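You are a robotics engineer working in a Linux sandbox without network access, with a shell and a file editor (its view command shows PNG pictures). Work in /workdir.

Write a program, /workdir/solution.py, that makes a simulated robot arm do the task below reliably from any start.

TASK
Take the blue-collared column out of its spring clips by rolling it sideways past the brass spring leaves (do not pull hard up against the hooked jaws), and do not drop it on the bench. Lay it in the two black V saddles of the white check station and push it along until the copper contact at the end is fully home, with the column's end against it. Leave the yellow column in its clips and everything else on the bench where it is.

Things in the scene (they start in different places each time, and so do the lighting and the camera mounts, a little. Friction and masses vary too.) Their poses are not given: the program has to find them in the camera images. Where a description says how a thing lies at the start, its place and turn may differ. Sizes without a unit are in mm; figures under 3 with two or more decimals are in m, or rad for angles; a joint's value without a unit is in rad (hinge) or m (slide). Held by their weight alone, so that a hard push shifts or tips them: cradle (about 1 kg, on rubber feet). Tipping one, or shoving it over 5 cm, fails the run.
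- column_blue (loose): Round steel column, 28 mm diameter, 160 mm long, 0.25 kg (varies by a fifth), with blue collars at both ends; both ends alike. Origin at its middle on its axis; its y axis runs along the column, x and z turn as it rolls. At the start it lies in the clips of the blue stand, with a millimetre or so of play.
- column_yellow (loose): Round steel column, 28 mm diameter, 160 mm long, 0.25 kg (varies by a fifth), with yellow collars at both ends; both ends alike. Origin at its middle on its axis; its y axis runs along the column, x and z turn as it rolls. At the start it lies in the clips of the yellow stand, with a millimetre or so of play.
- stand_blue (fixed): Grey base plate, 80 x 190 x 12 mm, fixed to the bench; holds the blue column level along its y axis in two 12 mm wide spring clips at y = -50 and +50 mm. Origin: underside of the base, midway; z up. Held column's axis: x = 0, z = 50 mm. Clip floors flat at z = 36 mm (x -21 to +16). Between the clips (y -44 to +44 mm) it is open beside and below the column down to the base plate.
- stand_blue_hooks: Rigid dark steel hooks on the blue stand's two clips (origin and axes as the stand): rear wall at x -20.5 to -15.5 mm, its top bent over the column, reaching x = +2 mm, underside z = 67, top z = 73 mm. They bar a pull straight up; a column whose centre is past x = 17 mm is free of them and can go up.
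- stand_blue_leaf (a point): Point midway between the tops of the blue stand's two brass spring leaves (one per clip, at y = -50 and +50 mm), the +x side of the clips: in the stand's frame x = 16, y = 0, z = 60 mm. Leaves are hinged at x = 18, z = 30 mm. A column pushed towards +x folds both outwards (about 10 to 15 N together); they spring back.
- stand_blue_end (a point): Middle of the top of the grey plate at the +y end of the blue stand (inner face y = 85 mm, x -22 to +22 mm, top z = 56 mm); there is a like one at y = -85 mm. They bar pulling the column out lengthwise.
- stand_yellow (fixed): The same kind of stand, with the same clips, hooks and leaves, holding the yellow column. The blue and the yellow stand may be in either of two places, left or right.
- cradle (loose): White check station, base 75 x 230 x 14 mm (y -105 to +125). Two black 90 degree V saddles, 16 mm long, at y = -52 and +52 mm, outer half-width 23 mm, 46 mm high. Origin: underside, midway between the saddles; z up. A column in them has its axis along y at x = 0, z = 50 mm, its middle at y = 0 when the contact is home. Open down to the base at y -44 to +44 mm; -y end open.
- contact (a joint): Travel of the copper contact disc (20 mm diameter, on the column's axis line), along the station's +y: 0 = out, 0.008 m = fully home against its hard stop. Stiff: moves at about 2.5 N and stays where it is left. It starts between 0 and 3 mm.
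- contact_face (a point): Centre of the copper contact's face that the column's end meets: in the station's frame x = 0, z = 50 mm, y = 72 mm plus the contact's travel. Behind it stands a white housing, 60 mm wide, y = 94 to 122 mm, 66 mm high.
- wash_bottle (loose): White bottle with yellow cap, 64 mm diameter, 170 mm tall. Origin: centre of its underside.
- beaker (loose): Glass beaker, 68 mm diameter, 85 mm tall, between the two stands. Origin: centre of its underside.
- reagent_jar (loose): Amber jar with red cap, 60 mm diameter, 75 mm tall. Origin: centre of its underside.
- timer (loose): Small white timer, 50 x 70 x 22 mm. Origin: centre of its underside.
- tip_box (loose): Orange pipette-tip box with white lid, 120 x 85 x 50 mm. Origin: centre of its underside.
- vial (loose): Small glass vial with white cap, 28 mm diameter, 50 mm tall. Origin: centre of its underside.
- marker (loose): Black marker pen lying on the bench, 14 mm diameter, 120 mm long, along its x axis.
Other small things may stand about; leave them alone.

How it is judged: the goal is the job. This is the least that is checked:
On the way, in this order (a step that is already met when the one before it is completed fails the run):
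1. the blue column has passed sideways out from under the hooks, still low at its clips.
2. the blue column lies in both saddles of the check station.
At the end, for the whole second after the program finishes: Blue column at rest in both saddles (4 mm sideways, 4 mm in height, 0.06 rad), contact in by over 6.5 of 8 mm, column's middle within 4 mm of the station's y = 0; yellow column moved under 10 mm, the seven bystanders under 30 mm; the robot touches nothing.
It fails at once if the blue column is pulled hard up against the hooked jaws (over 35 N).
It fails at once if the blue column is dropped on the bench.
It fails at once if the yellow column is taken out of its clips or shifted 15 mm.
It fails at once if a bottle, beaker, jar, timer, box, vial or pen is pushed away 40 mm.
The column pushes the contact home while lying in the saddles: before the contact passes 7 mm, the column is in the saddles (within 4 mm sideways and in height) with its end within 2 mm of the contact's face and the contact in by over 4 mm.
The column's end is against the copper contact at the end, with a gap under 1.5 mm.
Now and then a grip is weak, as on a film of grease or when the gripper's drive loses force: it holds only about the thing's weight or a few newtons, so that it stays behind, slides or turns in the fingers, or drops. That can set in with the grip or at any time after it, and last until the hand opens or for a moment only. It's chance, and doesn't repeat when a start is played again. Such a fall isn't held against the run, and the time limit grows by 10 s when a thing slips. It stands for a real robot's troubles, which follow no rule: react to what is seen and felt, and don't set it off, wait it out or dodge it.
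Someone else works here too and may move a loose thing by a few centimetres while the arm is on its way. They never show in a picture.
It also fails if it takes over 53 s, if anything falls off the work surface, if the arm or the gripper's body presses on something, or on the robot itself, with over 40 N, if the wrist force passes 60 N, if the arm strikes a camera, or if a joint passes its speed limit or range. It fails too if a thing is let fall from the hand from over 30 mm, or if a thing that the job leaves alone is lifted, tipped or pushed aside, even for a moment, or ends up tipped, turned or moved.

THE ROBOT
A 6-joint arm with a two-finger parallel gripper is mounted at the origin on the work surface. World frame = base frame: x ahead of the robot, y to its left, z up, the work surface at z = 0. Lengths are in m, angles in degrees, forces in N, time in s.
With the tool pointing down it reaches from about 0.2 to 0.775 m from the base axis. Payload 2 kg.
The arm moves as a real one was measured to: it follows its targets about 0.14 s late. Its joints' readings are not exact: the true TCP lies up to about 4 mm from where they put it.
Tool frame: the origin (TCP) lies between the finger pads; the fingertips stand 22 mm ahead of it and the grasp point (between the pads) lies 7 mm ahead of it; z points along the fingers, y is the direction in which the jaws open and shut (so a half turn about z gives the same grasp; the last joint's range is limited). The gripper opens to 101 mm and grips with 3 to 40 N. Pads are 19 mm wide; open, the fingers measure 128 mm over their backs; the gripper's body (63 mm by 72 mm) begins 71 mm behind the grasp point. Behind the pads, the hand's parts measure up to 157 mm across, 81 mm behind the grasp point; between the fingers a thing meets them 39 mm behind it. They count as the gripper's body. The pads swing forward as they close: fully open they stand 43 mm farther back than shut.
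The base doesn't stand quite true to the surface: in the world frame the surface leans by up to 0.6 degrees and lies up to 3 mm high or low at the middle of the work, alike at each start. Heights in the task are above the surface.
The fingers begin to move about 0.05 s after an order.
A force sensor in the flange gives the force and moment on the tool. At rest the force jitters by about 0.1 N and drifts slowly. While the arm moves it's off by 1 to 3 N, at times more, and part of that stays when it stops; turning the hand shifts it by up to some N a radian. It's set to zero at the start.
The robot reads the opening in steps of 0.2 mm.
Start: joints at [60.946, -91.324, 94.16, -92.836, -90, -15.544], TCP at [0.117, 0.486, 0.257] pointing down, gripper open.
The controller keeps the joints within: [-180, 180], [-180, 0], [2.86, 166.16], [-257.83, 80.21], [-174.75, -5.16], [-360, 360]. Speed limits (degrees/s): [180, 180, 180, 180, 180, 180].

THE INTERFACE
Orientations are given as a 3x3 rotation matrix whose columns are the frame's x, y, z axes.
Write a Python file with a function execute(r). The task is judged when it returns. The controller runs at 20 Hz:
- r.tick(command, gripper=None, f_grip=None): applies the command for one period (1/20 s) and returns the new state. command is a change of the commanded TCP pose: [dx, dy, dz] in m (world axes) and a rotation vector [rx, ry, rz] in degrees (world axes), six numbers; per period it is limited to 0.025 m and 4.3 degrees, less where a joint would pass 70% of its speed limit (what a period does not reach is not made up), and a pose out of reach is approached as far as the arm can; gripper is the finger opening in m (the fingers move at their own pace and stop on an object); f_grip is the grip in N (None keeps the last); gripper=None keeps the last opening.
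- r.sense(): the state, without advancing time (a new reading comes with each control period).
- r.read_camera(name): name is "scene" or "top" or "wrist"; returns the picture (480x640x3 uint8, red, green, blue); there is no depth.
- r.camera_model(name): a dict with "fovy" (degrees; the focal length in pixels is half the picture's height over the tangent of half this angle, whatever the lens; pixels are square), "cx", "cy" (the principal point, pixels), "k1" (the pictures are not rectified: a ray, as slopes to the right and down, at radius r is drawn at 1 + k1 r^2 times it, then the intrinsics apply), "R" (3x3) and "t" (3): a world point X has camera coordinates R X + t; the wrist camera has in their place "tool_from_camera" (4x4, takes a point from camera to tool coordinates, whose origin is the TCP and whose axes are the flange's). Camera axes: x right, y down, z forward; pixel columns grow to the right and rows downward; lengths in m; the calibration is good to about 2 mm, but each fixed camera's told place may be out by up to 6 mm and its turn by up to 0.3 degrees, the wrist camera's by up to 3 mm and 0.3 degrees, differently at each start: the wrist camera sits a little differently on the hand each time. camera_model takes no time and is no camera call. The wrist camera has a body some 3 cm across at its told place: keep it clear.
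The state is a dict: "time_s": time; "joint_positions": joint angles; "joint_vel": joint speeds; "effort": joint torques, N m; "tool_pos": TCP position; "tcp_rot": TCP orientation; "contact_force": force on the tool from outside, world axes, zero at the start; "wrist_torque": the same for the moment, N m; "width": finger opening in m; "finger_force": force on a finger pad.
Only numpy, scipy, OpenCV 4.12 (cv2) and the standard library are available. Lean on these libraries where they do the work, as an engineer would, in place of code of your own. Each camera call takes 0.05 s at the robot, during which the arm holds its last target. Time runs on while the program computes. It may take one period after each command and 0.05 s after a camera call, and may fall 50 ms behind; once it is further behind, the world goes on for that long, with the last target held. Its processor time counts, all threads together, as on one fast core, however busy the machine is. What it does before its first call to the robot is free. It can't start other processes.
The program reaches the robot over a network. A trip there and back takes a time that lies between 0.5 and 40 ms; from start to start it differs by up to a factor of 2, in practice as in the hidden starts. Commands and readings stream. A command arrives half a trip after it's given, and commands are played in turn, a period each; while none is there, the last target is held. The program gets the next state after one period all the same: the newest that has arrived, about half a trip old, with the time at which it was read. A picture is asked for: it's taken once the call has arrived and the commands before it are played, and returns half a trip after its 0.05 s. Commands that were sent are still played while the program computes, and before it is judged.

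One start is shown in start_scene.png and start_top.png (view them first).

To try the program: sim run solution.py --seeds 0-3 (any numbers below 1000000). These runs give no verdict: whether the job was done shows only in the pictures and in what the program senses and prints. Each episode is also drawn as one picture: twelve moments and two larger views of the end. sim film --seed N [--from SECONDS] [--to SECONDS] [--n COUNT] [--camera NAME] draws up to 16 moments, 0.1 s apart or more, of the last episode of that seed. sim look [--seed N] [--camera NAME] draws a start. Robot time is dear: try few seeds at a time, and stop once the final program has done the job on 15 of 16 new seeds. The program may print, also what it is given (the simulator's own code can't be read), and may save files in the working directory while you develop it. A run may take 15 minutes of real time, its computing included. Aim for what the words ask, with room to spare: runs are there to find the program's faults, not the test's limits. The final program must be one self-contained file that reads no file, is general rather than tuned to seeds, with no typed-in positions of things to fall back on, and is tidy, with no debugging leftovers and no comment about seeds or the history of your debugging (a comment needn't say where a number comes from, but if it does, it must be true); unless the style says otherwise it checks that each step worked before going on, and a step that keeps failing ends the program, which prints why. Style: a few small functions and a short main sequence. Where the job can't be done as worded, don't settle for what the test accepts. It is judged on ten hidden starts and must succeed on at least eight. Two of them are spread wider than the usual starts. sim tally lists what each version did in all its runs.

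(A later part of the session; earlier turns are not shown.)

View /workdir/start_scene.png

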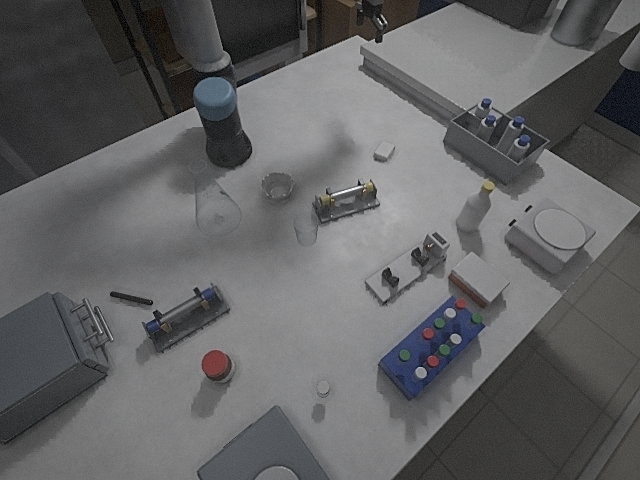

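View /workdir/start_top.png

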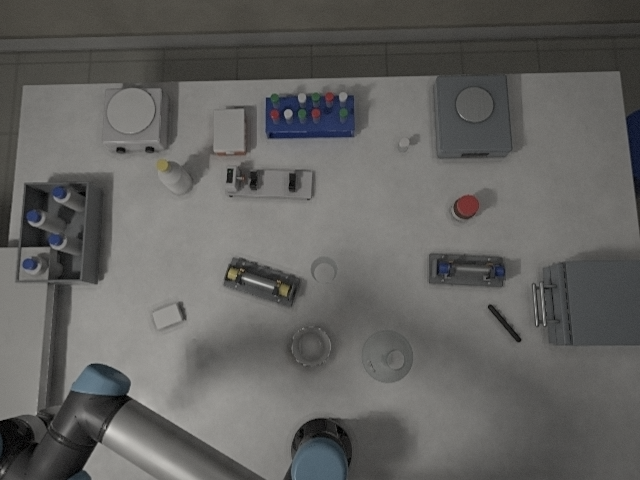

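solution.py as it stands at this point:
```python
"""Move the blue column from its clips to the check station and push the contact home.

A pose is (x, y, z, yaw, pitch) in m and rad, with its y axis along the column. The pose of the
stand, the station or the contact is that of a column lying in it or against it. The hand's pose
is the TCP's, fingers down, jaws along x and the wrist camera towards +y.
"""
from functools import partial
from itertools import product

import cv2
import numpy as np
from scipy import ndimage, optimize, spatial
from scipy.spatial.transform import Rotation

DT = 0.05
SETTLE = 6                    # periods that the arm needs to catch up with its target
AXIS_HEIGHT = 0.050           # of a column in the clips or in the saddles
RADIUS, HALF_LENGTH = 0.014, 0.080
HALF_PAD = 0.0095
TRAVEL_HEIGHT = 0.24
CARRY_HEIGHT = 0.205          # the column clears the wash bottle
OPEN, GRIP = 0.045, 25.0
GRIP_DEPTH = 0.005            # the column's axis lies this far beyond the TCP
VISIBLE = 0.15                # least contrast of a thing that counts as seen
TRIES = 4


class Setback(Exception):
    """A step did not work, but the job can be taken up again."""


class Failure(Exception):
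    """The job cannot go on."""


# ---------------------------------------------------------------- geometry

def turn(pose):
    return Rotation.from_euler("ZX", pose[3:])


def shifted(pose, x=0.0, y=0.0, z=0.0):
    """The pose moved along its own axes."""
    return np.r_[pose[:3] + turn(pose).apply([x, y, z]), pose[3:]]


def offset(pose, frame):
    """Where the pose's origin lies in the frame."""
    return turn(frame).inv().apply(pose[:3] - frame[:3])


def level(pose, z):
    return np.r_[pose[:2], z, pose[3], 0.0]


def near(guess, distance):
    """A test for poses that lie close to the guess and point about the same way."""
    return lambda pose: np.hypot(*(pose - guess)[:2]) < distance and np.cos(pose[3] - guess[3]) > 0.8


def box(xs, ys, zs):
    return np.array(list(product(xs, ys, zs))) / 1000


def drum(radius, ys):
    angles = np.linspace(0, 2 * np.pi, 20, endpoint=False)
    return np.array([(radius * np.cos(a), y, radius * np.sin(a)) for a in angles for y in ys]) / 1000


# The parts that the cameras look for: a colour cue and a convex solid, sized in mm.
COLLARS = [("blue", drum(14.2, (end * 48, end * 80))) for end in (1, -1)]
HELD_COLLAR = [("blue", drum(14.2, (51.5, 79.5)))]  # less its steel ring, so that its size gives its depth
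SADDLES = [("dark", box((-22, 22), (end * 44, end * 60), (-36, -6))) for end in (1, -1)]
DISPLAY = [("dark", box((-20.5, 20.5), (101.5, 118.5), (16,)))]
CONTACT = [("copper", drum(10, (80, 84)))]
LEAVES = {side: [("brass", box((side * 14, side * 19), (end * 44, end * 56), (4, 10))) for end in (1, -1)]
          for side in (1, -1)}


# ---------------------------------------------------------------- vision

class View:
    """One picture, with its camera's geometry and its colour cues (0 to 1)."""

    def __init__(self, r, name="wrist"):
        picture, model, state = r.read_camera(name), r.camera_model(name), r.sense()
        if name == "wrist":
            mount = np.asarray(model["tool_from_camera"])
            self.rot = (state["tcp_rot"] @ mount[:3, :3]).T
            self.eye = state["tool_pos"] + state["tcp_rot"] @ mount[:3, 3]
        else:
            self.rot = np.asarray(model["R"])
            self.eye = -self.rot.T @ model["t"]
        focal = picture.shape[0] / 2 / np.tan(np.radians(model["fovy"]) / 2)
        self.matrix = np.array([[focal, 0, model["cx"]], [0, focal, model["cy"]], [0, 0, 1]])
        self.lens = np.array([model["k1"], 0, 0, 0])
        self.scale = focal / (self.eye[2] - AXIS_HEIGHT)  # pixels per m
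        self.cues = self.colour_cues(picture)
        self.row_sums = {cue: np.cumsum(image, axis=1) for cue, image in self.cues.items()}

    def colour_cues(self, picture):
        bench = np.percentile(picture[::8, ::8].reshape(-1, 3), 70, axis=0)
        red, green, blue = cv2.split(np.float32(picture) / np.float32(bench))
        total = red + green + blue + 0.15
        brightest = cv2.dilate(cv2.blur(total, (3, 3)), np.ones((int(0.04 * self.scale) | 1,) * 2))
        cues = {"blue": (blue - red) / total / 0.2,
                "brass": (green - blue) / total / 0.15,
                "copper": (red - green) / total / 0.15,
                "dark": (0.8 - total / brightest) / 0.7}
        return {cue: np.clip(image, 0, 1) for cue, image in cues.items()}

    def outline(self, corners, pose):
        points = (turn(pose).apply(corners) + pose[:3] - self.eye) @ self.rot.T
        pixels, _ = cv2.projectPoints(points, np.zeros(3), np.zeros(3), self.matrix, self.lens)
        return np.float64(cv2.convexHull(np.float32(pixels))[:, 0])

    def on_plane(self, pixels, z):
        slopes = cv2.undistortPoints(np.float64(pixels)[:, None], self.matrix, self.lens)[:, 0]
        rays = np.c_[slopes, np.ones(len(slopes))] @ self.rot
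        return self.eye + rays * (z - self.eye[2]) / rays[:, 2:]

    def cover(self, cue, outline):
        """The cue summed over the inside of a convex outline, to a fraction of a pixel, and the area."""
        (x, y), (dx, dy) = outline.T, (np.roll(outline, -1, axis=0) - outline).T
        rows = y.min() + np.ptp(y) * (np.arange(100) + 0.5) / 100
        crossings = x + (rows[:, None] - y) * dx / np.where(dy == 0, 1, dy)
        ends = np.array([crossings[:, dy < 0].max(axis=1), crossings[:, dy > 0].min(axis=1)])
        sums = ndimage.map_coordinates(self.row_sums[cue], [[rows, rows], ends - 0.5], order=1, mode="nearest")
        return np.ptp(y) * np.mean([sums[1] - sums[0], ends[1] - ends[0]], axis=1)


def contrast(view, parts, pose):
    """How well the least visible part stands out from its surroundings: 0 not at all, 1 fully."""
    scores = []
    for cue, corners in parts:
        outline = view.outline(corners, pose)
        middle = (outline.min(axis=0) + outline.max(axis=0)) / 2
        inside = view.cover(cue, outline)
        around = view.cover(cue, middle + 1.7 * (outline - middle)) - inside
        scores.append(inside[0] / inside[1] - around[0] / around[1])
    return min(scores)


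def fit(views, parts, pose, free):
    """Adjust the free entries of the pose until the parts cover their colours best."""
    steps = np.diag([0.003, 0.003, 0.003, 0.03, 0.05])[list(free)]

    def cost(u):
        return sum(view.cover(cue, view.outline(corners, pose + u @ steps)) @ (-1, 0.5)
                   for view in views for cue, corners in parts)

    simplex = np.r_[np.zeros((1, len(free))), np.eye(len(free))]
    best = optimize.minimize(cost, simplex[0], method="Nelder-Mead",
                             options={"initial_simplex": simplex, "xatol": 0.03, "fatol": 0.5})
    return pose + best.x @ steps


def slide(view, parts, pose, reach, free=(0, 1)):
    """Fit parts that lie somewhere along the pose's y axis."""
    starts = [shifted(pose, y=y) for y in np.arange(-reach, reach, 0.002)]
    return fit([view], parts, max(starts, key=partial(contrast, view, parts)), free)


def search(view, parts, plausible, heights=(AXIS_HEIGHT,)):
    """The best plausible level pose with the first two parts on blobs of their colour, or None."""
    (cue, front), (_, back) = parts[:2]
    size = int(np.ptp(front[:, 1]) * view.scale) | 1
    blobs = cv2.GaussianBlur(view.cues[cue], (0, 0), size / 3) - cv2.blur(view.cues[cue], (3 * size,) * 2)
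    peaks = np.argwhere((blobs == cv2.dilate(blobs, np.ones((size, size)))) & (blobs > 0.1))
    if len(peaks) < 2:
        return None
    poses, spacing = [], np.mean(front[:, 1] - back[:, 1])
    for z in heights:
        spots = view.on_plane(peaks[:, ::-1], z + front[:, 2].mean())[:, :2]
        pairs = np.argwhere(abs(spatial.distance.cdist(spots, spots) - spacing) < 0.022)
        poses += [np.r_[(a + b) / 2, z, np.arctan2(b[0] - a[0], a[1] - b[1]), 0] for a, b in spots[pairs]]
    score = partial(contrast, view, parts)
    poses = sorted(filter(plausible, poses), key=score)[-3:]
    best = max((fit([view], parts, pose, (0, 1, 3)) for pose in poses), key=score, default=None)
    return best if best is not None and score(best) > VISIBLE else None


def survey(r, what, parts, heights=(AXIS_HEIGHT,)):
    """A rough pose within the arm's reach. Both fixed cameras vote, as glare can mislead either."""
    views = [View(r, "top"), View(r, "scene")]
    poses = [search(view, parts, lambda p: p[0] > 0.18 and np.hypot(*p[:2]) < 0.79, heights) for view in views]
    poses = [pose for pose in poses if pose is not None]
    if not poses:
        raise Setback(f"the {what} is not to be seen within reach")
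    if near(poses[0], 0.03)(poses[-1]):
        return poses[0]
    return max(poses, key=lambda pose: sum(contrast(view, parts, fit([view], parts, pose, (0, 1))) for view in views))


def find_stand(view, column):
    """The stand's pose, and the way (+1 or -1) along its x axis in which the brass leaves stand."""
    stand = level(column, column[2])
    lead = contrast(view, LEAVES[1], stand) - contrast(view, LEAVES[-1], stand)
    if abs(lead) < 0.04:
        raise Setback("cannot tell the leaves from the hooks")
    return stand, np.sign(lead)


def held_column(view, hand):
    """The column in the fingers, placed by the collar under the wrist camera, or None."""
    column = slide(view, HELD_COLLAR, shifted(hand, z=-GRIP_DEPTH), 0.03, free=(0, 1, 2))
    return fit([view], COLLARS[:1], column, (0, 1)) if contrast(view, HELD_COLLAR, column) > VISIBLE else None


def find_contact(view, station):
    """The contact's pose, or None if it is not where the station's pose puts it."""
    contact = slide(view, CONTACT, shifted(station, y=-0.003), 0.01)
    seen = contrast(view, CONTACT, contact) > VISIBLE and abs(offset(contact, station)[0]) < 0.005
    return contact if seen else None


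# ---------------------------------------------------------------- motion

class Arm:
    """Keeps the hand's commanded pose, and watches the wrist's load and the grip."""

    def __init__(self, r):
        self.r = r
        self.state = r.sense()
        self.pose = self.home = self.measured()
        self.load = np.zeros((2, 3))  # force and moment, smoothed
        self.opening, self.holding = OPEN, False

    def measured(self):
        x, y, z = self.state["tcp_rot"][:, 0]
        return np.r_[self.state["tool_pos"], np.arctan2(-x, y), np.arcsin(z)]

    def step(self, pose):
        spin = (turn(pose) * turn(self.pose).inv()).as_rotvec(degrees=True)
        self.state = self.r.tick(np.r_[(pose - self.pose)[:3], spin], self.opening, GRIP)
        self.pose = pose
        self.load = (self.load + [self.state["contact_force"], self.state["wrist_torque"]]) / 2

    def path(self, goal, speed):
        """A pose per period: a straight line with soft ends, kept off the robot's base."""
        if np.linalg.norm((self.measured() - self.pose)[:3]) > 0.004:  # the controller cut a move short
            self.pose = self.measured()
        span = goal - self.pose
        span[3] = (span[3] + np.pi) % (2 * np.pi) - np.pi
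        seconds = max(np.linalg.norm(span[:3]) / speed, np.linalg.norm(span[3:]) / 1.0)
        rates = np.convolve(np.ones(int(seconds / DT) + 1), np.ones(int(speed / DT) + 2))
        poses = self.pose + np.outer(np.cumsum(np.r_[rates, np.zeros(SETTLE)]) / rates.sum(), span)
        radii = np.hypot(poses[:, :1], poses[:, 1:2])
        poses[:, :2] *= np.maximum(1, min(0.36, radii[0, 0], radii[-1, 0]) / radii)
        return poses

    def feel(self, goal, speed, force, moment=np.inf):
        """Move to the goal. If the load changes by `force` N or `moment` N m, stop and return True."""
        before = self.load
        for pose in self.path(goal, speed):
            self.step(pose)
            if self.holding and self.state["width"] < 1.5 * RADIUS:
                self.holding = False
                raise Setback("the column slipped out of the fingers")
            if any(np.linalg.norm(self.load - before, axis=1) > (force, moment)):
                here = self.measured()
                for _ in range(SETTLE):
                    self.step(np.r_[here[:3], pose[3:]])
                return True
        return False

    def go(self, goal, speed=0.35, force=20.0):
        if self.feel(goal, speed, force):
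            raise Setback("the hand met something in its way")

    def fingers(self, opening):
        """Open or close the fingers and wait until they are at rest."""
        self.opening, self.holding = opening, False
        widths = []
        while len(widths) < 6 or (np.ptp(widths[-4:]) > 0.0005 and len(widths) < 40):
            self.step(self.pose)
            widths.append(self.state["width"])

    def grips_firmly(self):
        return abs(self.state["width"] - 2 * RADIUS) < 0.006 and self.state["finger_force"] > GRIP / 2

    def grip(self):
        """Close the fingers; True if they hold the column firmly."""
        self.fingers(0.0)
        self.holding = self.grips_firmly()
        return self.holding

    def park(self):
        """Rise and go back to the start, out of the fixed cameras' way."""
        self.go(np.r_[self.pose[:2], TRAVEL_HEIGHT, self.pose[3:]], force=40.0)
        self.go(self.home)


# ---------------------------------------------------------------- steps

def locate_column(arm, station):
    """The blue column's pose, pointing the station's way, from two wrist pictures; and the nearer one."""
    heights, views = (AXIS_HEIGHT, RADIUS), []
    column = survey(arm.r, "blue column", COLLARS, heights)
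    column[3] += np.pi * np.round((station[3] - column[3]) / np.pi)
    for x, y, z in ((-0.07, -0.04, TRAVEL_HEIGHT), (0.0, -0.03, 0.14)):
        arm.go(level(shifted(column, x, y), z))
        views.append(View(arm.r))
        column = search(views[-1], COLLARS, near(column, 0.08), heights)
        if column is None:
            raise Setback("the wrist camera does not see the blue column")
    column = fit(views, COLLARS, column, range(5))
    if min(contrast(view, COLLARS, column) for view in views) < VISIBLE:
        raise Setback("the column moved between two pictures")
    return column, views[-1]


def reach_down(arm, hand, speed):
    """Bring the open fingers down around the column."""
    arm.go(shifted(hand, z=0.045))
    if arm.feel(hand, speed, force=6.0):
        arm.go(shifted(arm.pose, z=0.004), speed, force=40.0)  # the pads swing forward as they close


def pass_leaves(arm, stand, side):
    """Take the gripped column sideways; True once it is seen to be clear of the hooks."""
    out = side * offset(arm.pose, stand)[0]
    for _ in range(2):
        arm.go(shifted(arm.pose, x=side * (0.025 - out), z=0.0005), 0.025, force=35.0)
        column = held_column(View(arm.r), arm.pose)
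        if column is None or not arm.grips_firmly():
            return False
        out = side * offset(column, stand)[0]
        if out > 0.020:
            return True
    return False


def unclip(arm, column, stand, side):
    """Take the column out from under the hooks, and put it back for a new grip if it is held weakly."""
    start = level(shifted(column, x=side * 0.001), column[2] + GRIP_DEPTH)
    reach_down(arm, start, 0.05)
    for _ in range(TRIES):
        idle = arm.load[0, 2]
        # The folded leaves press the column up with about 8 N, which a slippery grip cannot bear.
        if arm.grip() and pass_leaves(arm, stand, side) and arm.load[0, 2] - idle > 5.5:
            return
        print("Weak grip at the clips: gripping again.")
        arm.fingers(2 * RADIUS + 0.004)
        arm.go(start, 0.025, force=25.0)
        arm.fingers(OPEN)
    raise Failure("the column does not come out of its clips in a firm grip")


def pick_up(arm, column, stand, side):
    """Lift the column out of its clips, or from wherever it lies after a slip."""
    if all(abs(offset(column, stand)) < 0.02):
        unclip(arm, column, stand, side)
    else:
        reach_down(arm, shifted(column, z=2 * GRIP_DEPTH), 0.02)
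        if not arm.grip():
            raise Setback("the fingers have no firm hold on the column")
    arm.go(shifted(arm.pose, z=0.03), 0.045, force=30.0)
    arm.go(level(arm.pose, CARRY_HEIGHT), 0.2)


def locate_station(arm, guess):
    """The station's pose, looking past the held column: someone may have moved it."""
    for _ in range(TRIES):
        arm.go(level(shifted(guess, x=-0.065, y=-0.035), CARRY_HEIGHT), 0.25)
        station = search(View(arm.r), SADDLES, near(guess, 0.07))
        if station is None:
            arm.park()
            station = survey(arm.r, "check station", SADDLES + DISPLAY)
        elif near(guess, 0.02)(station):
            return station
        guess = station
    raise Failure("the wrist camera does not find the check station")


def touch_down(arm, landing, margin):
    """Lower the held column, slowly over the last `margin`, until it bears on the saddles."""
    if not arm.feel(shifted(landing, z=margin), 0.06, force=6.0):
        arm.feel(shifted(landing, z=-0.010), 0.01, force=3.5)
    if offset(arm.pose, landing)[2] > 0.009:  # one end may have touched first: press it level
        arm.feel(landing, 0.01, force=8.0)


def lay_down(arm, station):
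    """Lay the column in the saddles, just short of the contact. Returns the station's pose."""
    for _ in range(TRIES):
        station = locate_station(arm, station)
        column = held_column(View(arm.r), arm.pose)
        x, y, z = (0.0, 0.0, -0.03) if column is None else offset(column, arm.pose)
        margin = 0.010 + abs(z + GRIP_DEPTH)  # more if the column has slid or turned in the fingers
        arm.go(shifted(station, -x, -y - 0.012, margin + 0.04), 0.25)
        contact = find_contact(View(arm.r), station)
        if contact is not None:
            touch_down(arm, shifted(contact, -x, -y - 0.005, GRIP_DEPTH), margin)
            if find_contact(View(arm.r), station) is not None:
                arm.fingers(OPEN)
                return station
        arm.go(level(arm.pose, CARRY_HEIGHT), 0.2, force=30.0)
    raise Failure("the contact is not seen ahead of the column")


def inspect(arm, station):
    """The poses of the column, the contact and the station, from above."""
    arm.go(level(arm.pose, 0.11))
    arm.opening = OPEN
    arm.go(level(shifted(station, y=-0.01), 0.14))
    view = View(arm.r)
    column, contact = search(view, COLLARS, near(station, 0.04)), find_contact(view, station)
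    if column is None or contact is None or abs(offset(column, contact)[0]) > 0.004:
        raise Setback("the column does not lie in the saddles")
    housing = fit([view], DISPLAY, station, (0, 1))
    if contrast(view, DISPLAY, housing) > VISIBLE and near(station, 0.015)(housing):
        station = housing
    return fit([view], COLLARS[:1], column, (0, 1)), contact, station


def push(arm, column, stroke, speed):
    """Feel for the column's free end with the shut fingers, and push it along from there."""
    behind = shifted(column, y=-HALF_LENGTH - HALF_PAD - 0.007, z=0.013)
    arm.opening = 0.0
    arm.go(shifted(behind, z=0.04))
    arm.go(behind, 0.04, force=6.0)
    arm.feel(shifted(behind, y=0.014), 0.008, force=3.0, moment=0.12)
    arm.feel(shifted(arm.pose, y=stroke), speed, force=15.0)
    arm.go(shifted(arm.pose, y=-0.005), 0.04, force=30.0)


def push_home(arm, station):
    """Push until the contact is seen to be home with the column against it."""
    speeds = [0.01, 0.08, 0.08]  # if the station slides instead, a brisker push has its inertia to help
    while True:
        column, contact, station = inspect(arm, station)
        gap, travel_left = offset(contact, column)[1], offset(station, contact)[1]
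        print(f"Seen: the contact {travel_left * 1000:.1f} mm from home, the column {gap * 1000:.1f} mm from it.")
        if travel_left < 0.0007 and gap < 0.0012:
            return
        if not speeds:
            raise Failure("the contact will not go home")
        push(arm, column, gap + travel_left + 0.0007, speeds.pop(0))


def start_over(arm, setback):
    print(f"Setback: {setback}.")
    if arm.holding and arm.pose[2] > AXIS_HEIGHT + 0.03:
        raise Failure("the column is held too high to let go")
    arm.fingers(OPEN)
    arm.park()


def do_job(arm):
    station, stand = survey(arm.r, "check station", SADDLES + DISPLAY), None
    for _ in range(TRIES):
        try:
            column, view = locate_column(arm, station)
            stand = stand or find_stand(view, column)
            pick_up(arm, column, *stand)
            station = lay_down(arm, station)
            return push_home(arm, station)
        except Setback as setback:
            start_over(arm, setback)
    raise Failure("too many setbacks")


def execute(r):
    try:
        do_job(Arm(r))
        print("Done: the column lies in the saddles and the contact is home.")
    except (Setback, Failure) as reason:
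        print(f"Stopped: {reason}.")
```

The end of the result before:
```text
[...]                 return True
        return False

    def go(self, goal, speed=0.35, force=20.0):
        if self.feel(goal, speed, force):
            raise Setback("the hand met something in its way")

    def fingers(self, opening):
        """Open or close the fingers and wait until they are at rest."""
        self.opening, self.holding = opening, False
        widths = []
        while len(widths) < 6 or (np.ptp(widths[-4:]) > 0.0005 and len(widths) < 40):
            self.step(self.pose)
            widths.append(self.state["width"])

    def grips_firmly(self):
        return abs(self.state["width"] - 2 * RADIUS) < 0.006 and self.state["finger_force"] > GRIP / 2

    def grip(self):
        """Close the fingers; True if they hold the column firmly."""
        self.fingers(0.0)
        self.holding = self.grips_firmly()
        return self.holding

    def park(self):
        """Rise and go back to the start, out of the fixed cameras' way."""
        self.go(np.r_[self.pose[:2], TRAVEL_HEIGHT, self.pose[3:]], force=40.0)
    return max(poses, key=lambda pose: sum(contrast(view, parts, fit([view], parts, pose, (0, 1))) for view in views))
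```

```bash
cd /workdir; python3 - <<'E'
s=open('solution.py').read()
def rep(a,b,n=1):
    global s
    assert s.count(a)==n,a
    s=s.replace(a,b)
rep('''    return max(poses, key=lambda pose: sum(contrast(view, parts, fit([view], parts, pose, (0, 1))) for view in views))
''','''    votes = [sum(contrast(view, parts, fit([view], parts, pose, (0, 1))) for view in views) for pose in poses]
    return poses[np.argmax(votes)]
''')
rep('arm.go(behind, 0.04, force=6.0)','arm.go(behind, 0.04, force=8.0)')
rep('''        if travel_left < 0.0007 and gap''','''        if travel_left < 0.0007 and gap''')
rep('np.linalg.norm(span[3:]) / 1.0)','np.linalg.norm(span[3:]) / TURN_SPEED)')
rep('TRIES = 4\n','TURN_SPEED = 1.0              # rad/s\nTRIES = 4\n')
open('solution.py','w').write(s)
E
sim run solution.py --seeds 1000-1007
```

```text
seed 1000: ran (27.86 s, 0.78 s of it while the program computed)
  peaks (forces smoothed over 0.04 s; joint_speed as a share of its limit): {'wrist_N': 15.25, 'joint_speed': 0.35}; upsets: ['cradle was moved 30 mm at 4.4 s']
  printed:
    Seen: the contact 8.0 mm from home, the column 4.3 mm from it.
    Seen: the contact 0.3 mm from home, the column 0.3 mm from it.
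    Done: the column lies in the saddles and the contact is home.
seed 1001: ran (28.02 s, 0.88 s of it while the program computed)
  peaks (forces smoothed over 0.04 s; joint_speed as a share of its limit): {'wrist_N': 17.47, 'joint_speed': 0.43}; upsets: ['cradle was moved 31 mm at 11.2 s']
  printed:
    Seen: the contact 5.2 mm from home, the column 4.7 mm from it.
    Seen: the contact -0.3 mm from home, the column 0.3 mm from it.
    Done: the column lies in the saddles and the contact is home.
seed 1002: ran (26.98 s, 0.62 s of it while the program computed)
  peaks (forces smoothed over 0.04 s; joint_speed as a share of its limit): {'wrist_N': 14.33, 'joint_speed': 0.43}
  printed:
    Seen: the contact 6.2 mm from home, the column 5.1 mm from it.
    Seen: the contact 0.1 mm from home, the column 0.6 mm from it.
    Done: the column lies in the saddles and the contact is home.
seed 1003: ran (27.3 s, 0.73 s of it while the program computed)
  peaks (forces smoothed over 0.04 s; joint_speed as a share of its limit): {'wrist_N': 17.67, 'joint_speed': 0.37}; upsets: ['cradle was moved 34 mm at 3.5 s']
  printed:
    Seen: the contact 6.1 mm from home, the column 4.0 mm from it.
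    Seen: the contact -0.4 mm from home, the column 0.4 mm from it.
    Done: the column lies in the saddles and the contact is home.
seed 1004: ran (26.92 s, 0.85 s of it while the program computed)
  peaks (forces smoothed over 0.04 s; joint_speed as a share of its limit): {'wrist_N': 15.2, 'joint_speed': 0.31}; upsets: ['cradle was moved 32 mm at 3.2 s']
  printed:
    Seen: the contact 7.5 mm from home, the column 4.8 mm from it.
    Seen: the contact 0.3 mm from home, the column 0.4 mm from it.
    Done: the column lies in the saddles and the contact is home.
seed 1005: ran (26.47 s, 0.72 s of it while the program computed)
  peaks (forces smoothed over 0.04 s; joint_speed as a share of its limit): {'wrist_N': 16.4, 'joint_speed': 0.37}
  printed:
    Seen: the contact 8.5 mm from home, the column 4.9 mm from it.
    Seen: the contact -0.0 mm from home, the column 0.5 mm from it.
    Done: the column lies in the saddles and the contact is home.
seed 1006: ran (28.32 s, 0.88 s of it while the program computed)
  peaks (forces smoothed over 0.04 s; joint_speed as a share of its limit): {'wrist_N': 14.44, 'joint_speed': 0.36}; upsets: ['cradle was moved 27 mm at 12.0 s']
  printed:
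    Seen: the contact 5.2 mm from home, the column 4.3 mm from it.
    Seen: the contact -0.7 mm from home, the column 0.4 mm from it.
    Done: the column lies in the saddles and the contact is home.
seed 1007: ran (28.59 s, 0.82 s of it while the program computed)
  peaks (forces smoothed over 0.04 s; joint_speed as a share of its limit): {'wrist_N': 18.51, 'joint_speed': 0.38}; upsets: ['cradle was moved 19 mm at 11.8 s']
  printed:
    Seen: the contact 6.5 mm from home, the column 4.3 mm from it.
    Seen: the contact -0.4 mm from home, the column 0.5 mm from it.
    Done: the column lies in the saddles and the contact is home.
seed 1000 drawn, picture: /workdir/pics/film_35_1000.png
seed 1001 drawn, picture: /workdir/pics/film_35_1001.png
seed 1002 drawn, picture: /workdir/pics/film_35_1002.png
seed 1003 drawn, picture: /workdir/pics/film_35_1003.png
seed 1004 drawn, picture: /workdir/pics/film_35_1004.png
seed 1005 drawn, picture: /workdir/pics/film_35_1005.png
seed 1006 drawn, picture: /workdir/pics/film_35_1006.png
seed 1007 drawn, picture: /workdir/pics/film_35_1007.png
8 run
```

```bash
cd /workdir; cat > dev/check.py <<'E'
import sys,subprocess,glob,cv2,numpy as np
rows=[]
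for sd in range(int(sys.argv[1]),int(sys.argv[2])+1):
    f=sorted(glob.glob('pics/film_*_%d.png'%sd))[-1];im=cv2.imread(f)
    st=cv2.imread(subprocess.run(['sim','look','--seed',str(sd),'--camera','top'],capture_output=True,text=True).stdout.split()[-1])
    w,t=im[675:,:600],im[675:,600:];st=cv2.resize(st,(600,450),interpolation=cv2.INTER_AREA)
    g=lambda a:(lambda x:x/np.median(x)*130)(cv2.cvtColor(a,cv2.COLOR_BGR2GRAY).astype(np.float32))
    d=np.uint8(np.clip(np.dstack([g(t),g(t),g(st)]),0,255))
    rows.append(np.hstack([cv2.resize(w[0:310,200:355],None,fx=1,fy=1),d[60:370,60:560]]))
cv2.imwrite('data/o.png',np.vstack([np.hstack(rows[i:i+2]) for i in range(0,len(rows),2)]))
E
python3 dev/check.py 1000 1007
```

View /workdir/data/o.png

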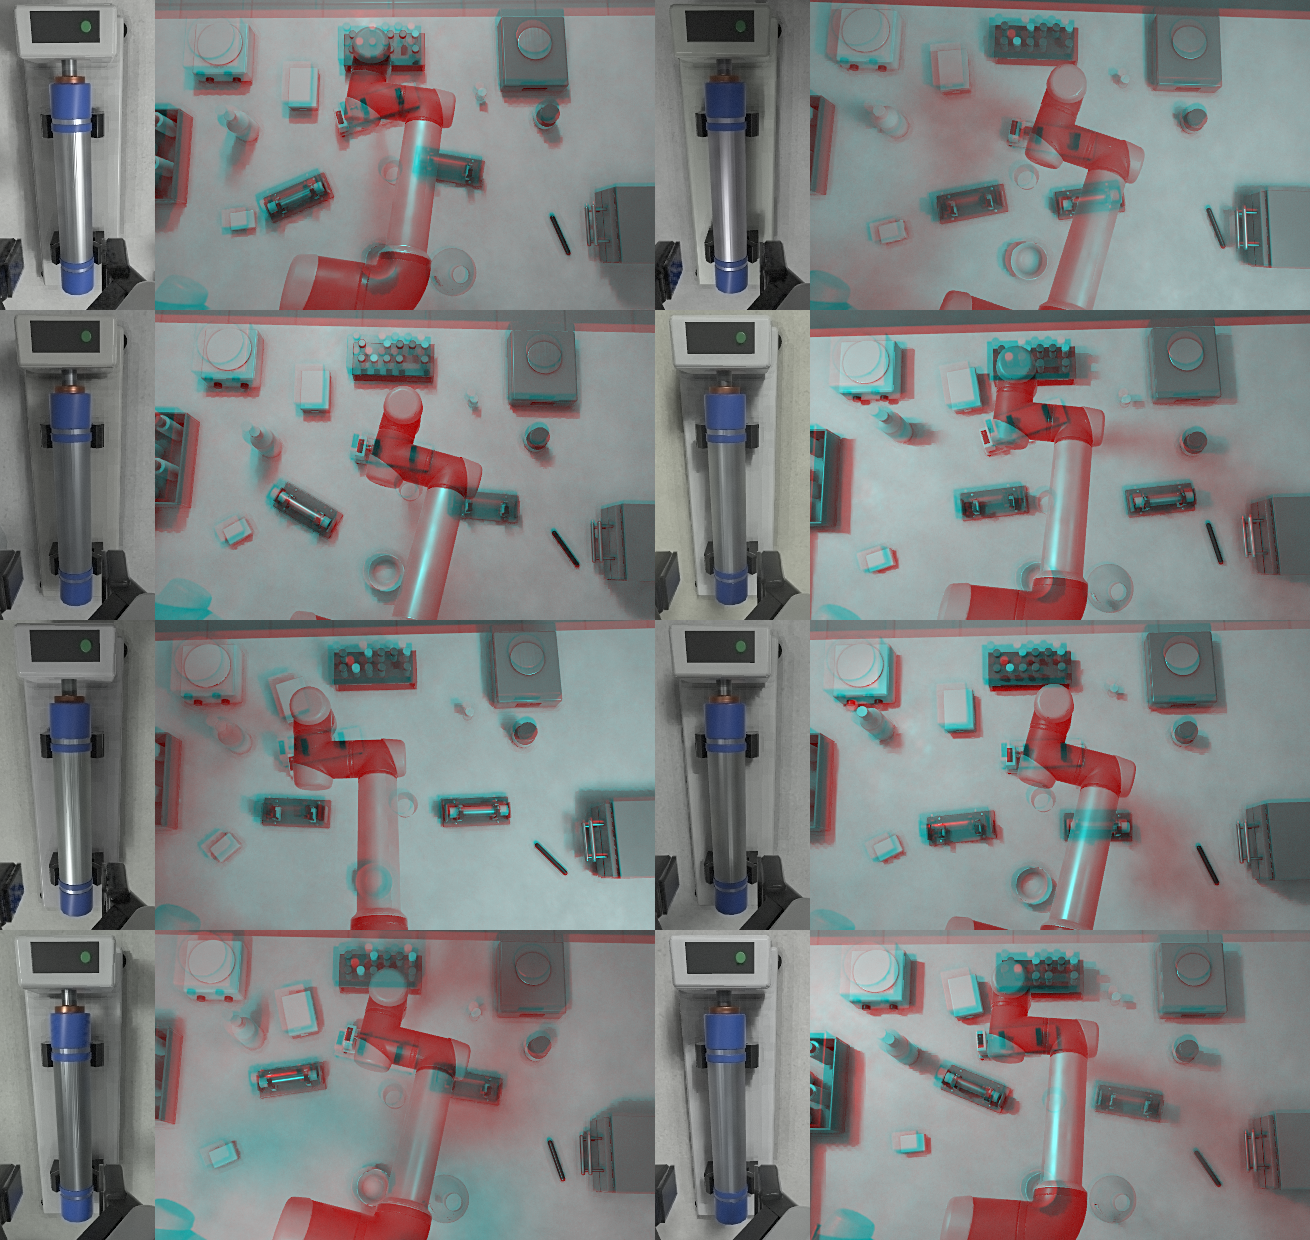

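```bash
cd /workdir; sim run solution.py --seeds 1008-1015 | grep -v drawn; python3 - <<'E'
s=open('dev/check.py').read()
s=s.replace("    d=np.uint8","""    sf=cv2.SIFT_create();(k1,d1),(k2,d2)=sf.detectAndCompute(st,None),sf.detectAndCompute(t,None)
    m=cv2.BFMatcher(crossCheck=True).match(d1,d2)
    A,_=cv2.estimateAffine2D(np.float32([k1[x.queryIdx].pt for x in m]),np.float32([k2[x.trainIdx].pt for x in m]),ransacReprojThreshold=1)
    st=cv2.warpAffine(st,A,(600,450))
    d=np.uint8""")
open('dev/check.py','w').write(s)
E
python3 dev/check.py 1000 1007; cp data/o.png data/o2.png; python3 dev/check.py 1008 1015
```

View /workdir/data/o.png

View /workdir/data/o2.png

```text
seed 1008: ran (27.72 s, 0.71 s of it while the program computed)
  peaks (forces smoothed over 0.04 s; joint_speed as a share of its limit): {'wrist_N': 13.54, 'joint_speed': 0.5}; upsets: ['cradle was moved 19 mm at 12.5 s']
  printed:
    Seen: the contact 6.6 mm from home, the column 3.3 mm from it.
    Seen: the contact 0.2 mm from home, the column 0.5 mm from it.
    Done: the column lies in the saddles and the contact is home.
seed 1009: ran (27.17 s, 0.68 s of it while the program computed)
  peaks (forces smoothed over 0.04 s; joint_speed as a share of its limit): {'wrist_N': 18.08, 'joint_speed': 0.3}; upsets: ['cradle was moved 32 mm at 3.2 s']
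  printed:
    Seen: the contact 6.9 mm from home, the column 5.3 mm from it.
    Seen: the contact -0.4 mm from home, the column 0.4 mm from it.
    Done: the column lies in the saddles and the contact is home.
seed 1010: ran (26.98 s, 0.63 s of it while the program computed)
  peaks (forces smoothed over 0.04 s; joint_speed as a share of its limit): {'wrist_N': 13.79, 'joint_speed': 0.41}
  printed:
    Seen: the contact 5.2 mm from home, the column 4.2 mm from it.
    Seen: the contact -0.3 mm from home, the column 0.4 mm from it.
    Done: the column lies in the saddles and the contact is home.
seed 1011: ran (29.76 s, 0.79 s of it while the program computed)
  peaks (forces smoothed over 0.04 s; joint_speed as a share of its limit): {'wrist_N': 16.39, 'joint_speed': 0.42}; upsets: ['cradle was moved 32 mm at 12.8 s']
  printed:
    Seen: the contact 6.0 mm from home, the column 3.6 mm from it.
    Seen: the contact -0.4 mm from home, the column 0.3 mm from it.
    Done: the column lies in the saddles and the contact is home.
seed 1012: ran (27.33 s, 0.9 s of it while the program computed)
  peaks (forces smoothed over 0.04 s; joint_speed as a share of its limit): {'wrist_N': 19.52, 'joint_speed': 0.4}
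  printed:
    Seen: the contact 6.6 mm from home, the column 4.5 mm from it.
    Seen: the contact 0.1 mm from home, the column 0.4 mm from it.
    Done: the column lies in the saddles and the contact is home.
seed 1013: ran (27.38 s, 0.68 s of it while the program computed)
  peaks (forces smoothed over 0.04 s; joint_speed as a share of its limit): {'wrist_N': 15.01, 'joint_speed': 0.29}; upsets: ['cradle was moved 30 mm at 11.0 s']
  printed:
    Seen: the contact 6.5 mm from home, the column 4.8 mm from it.
    Seen: the contact -0.2 mm from home, the column 0.6 mm from it.
    Done: the column lies in the saddles and the contact is home.
seed 1014: ran (27.59 s, 0.72 s of it while the program computed)
  peaks (forces smoothed over 0.04 s; joint_speed as a share of its limit): {'wrist_N': 13.06, 'joint_speed': 0.43}
  printed:
    Seen: the contact 7.5 mm from home, the column 4.6 mm from it.
    Seen: the contact -0.2 mm from home, the column 0.4 mm from it.
    Done: the column lies in the saddles and the contact is home.
seed 1015: ran (28.59 s, 0.72 s of it while the program computed)
  peaks (forces smoothed over 0.04 s; joint_speed as a share of its limit): {'wrist_N': 16.38, 'joint_speed': 0.44}; upsets: ['cradle was moved 29 mm at 12.1 s']
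  printed:
    Seen: the contact 7.5 mm from home, the column 4.3 mm from it.
    Seen: the contact -0.2 mm from home, the column 0.4 mm from it.
    Done: the column lies in the saddles and the contact is home.
8 run
```

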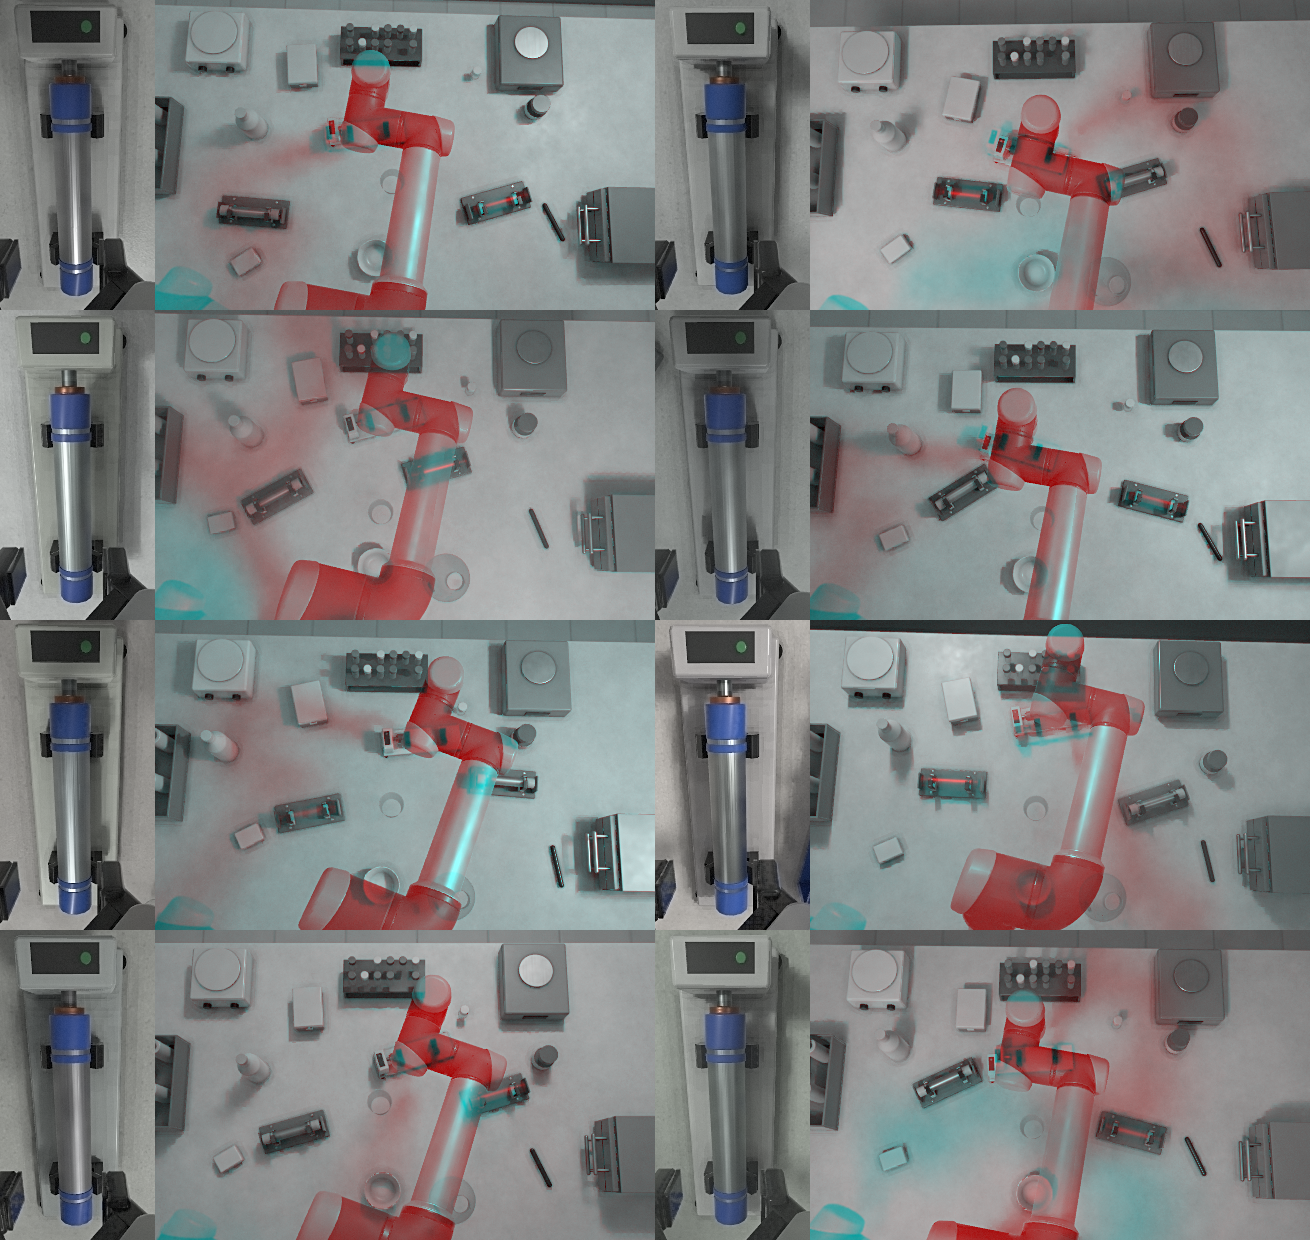

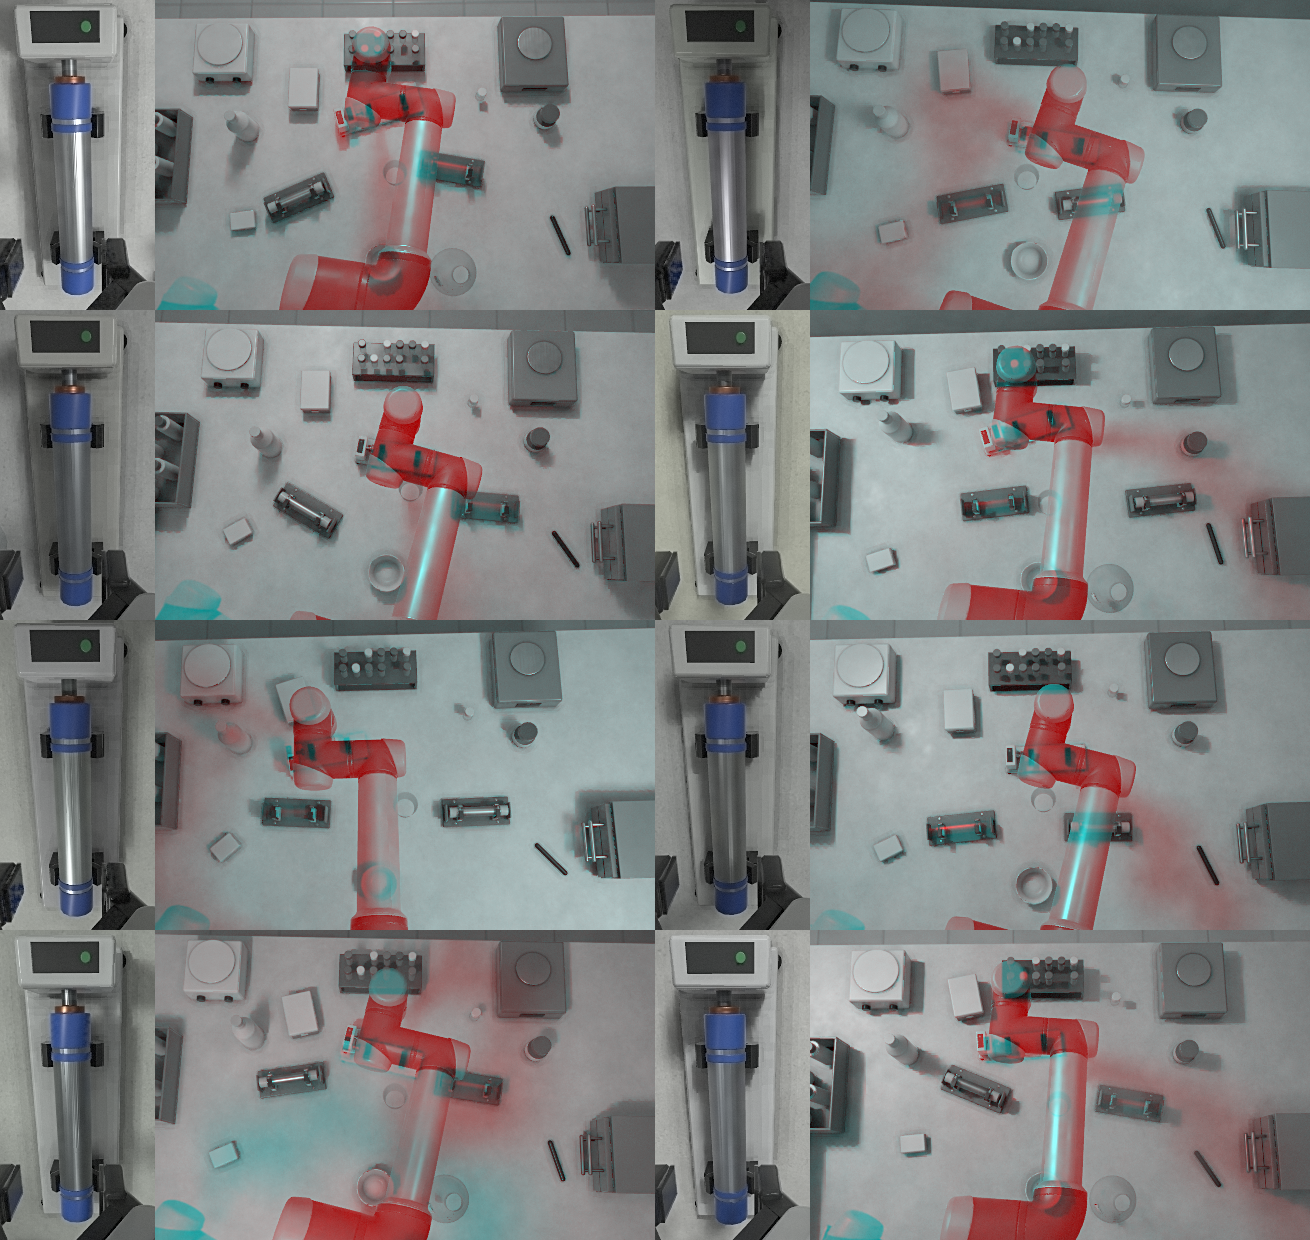

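```bash
cd /workdir; grep -nE "DBG|seed|open\(|pickle|import" solution.py; wc -l solution.py; sed -n '/^def locate_column/,$p' solution.py; sim tally
```

```text
7:from functools import partial
8:from itertools import product
10:import cv2
11:import numpy as np
12:from scipy import ndimage, optimize, spatial
13:from scipy.spatial.transform import Rotation
471 solution.py
def locate_column(arm, station):
    """The blue column's pose, pointing the station's way, from two wrist pictures; and the nearer one."""
    heights, views = (AXIS_HEIGHT, RADIUS), []
    column = survey(arm.r, "blue column", COLLARS, heights)
    column[3] += np.pi * np.round((station[3] - column[3]) / np.pi)
    for x, y, z in ((-0.07, -0.04, TRAVEL_HEIGHT), (0.0, -0.03, 0.14)):
        arm.go(level(shifted(column, x, y), z))
        views.append(View(arm.r))
        column = search(views[-1], COLLARS, near(column, 0.08), heights)
        if column is None:
            raise Setback("the wrist camera does not see the blue column")
    column = fit(views, COLLARS, column, range(5))
    if min(contrast(view, COLLARS, column) for view in views) < VISIBLE:
        raise Setback("the column moved between two pictures")
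    return column, views[-1]


def reach_down(arm, hand, speed):
    """Bring the open fingers down around the column."""
    arm.go(shifted(hand, z=0.045))
    if arm.feel(hand, speed, force=6.0):
        arm.go(shifted(arm.pose, z=0.004), speed, force=40.0)  # the pads swing forward as they close


def pass_leaves(arm, stand, side):
    """Take the gripped column sideways; True once it is seen to be clear of the hooks."""
    out = side * offset(arm.pose, stand)[0]
    for _ in range(2):
        arm.go(shifted(arm.pose, x=side * (0.025 - out), z=0.0005), 0.025, force=35.0)
        column = held_column(View(arm.r), arm.pose)
        if column is None or not arm.grips_firmly():
            return False
        out = side * offset(column, stand)[0]
        if out > 0.020:
            return True
    return False


def unclip(arm, column, stand, side):
    """Take the column out from under the hooks, and put it back for a new grip if it is held weakly."""
    start = level(shifted(column, x=side * 0.001), column[2] + GRIP_DEPTH)
    reach_down(arm, start, 0.05)
    for _ in range(TRIES):
        idle = arm.load[0, 2]
        # The folded leaves press the column up with about 8 N, which a slippery grip cannot bear.
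        if arm.grip() and pass_leaves(arm, stand, side) and arm.load[0, 2] - idle > 5.5:
            return
        print("Weak grip at the clips: gripping again.")
        arm.fingers(2 * RADIUS + 0.004)
        arm.go(start, 0.025, force=25.0)
        arm.fingers(OPEN)
    raise Failure("the column does not come out of its clips in a firm grip")


def pick_up(arm, column, stand, side):
    """Lift the column out of its clips, or from wherever it lies after a slip."""
    if all(abs(offset(column, stand)) < 0.02):
        unclip(arm, column, stand, side)
    else:
        reach_down(arm, shifted(column, z=2 * GRIP_DEPTH), 0.02)
        if not arm.grip():
            raise Setback("the fingers have no firm hold on the column")
    arm.go(shifted(arm.pose, z=0.03), 0.045, force=30.0)
    arm.go(level(arm.pose, CARRY_HEIGHT), 0.2)


def locate_station(arm, guess):
    """The station's pose, looking past the held column: someone may have moved it."""
    for _ in range(TRIES):
        arm.go(level(shifted(guess, x=-0.065, y=-0.035), CARRY_HEIGHT), 0.25)
        station = search(View(arm.r), SADDLES, near(guess, 0.07))
        if station is None:
            arm.park()
            station = survey(arm.r, "check station", SADDLES + DISPLAY)
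        elif near(guess, 0.02)(station):
            return station
        guess = station
    raise Failure("the wrist camera does not find the check station")


def touch_down(arm, landing, margin):
    """Lower the held column, slowly over the last `margin`, until it bears on the saddles."""
    if not arm.feel(shifted(landing, z=margin), 0.06, force=6.0):
        arm.feel(shifted(landing, z=-0.010), 0.01, force=3.5)
    if offset(arm.pose, landing)[2] > 0.009:  # one end may have touched first: press it level
        arm.feel(landing, 0.01, force=8.0)


def lay_down(arm, station):
    """Lay the column in the saddles, just short of the contact. Returns the station's pose."""
    for _ in range(TRIES):
        station = locate_station(arm, station)
        column = held_column(View(arm.r), arm.pose)
        x, y, z = (0.0, 0.0, -0.03) if column is None else offset(column, arm.pose)
        margin = 0.010 + abs(z + GRIP_DEPTH)  # more if the column has slid or turned in the fingers
        arm.go(shifted(station, -x, -y - 0.012, margin + 0.04), 0.25)
        contact = find_contact(View(arm.r), station)
        if contact is not None:
            touch_down(arm, shifted(contact, -x, -y - 0.005, GRIP_DEPTH), margin)
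            if find_contact(View(arm.r), station) is not None:
                arm.fingers(OPEN)
                return station
        arm.go(level(arm.pose, CARRY_HEIGHT), 0.2, force=30.0)
    raise Failure("the contact is not seen ahead of the column")


def inspect(arm, station):
    """The poses of the column, the contact and the station, from above."""
    arm.go(level(arm.pose, 0.11))
    arm.opening = OPEN
    arm.go(level(shifted(station, y=-0.01), 0.14))
    view = View(arm.r)
    column, contact = search(view, COLLARS, near(station, 0.04)), find_contact(view, station)
    if column is None or contact is None or abs(offset(column, contact)[0]) > 0.004:
        raise Setback("the column does not lie in the saddles")
    housing = fit([view], DISPLAY, station, (0, 1))
    if contrast(view, DISPLAY, housing) > VISIBLE and near(station, 0.015)(housing):
        station = housing
    return fit([view], COLLARS[:1], column, (0, 1)), contact, station


def push(arm, column, stroke, speed):
    """Feel for the column's free end with the shut fingers, and push it along from there."""
    behind = shifted(column, y=-HALF_LENGTH - HALF_PAD - 0.007, z=0.013)
    arm.opening = 0.0
    arm.go(shifted(behind, z=0.04))
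    arm.go(behind, 0.04, force=8.0)
    arm.feel(shifted(behind, y=0.014), 0.008, force=3.0, moment=0.12)
    arm.feel(shifted(arm.pose, y=stroke), speed, force=15.0)
    arm.go(shifted(arm.pose, y=-0.005), 0.04, force=30.0)


def push_home(arm, station):
    """Push until the contact is seen to be home with the column against it."""
    speeds = [0.01, 0.08, 0.08]  # if the station slides instead, a brisker push has its inertia to help
    while True:
        column, contact, station = inspect(arm, station)
        gap, travel_left = offset(contact, column)[1], offset(station, contact)[1]
        print(f"Seen: the contact {travel_left * 1000:.1f} mm from home, the column {gap * 1000:.1f} mm from it.")
        if travel_left < 0.0007 and gap < 0.0012:
            return
        if not speeds:
            raise Failure("the contact will not go home")
        push(arm, column, gap + travel_left + 0.0007, speeds.pop(0))


def start_over(arm, setback):
    print(f"Setback: {setback}.")
    if arm.holding and arm.pose[2] > AXIS_HEIGHT + 0.03:
        raise Failure("the column is held too high to let go")
    arm.fingers(OPEN)
    arm.park()


def do_job(arm):
    station, stand = survey(arm.r, "check station", SADDLES + DISPLAY), None
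    for _ in range(TRIES):
        try:
            column, view = locate_column(arm, station)
            stand = stand or find_stand(view, column)
            pick_up(arm, column, *stand)
            station = lay_down(arm, station)
            return push_home(arm, station)
        except Setback as setback:
            start_over(arm, setback)
    raise Failure("too many setbacks")


def execute(r):
    try:
        do_job(Arm(r))
        print("Done: the column lies in the saddles and the contact is home.")
    except (Setback, Failure) as reason:
        print(f"Stopped: {reason}.")
versions 1-2: 3 runs
version 3, dev/rec.py: 12 runs, on seeds 0-9; peak wrist force 17 N, highest fall 0 mm, largest shift of a thing to be left alone 0 mm
version 4, dev/f_lift.py: 1 runs, on seeds 10; peak wrist force 20 N, highest fall 0 mm, largest shift of a thing to be left alone 0 mm
version 5, dev/f_carry.py: 2 runs, on seeds 11-12; peak wrist force 15 N, highest fall 149 mm, largest shift of a thing to be left alone 8 mm
version 6, dev/f_hover.py: 1 runs, on seeds 13; peak wrist force 30 N, highest fall 22 mm, largest shift of a thing to be left alone 0 mm
version 7, dev/f_weak.py: 1 runs, on seeds 14; peak wrist force 11 N, highest fall 0 mm, largest shift of a thing to be left alone 0 mm
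version 8, dev/f_stay.py: 1 runs, on seeds 15; peak wrist force 20 N, highest fall 0 mm, largest shift of a thing to be left alone 0 mm
version 9, dev/f_far.py: 1 runs, on seeds 16; peak wrist force 15 N, highest fall 0 mm, largest shift of a thing to be left alone 0 mm
version 10, dev/f_weak.py: 2 runs, on seeds 209,219; peak wrist force 14 N, highest fall 0 mm, largest shift of a thing to be left alone 0 mm
version 11, dev/f_stay.py: 1 runs, on seeds 219; peak wrist force 14 N, highest fall 18 mm, largest shift of a thing to be left alone 120 mm
version 12, dev/f_far.py: 1 runs, on seeds 222; peak wrist force 14 N, highest fall 0 mm, largest shift of a thing to be left alone 0 mm
version 13, dev/f_false.py: 1 runs, on seeds 17; peak wrist force 17 N, highest fall 0 mm, largest shift of a thing to be left alone 0 mm
version 14, solution.py as it stands: 16 runs, on seeds 1000-1015; peak wrist force 20 N, highest fall 0 mm, largest shift of a thing to be left alone 0 mm
```

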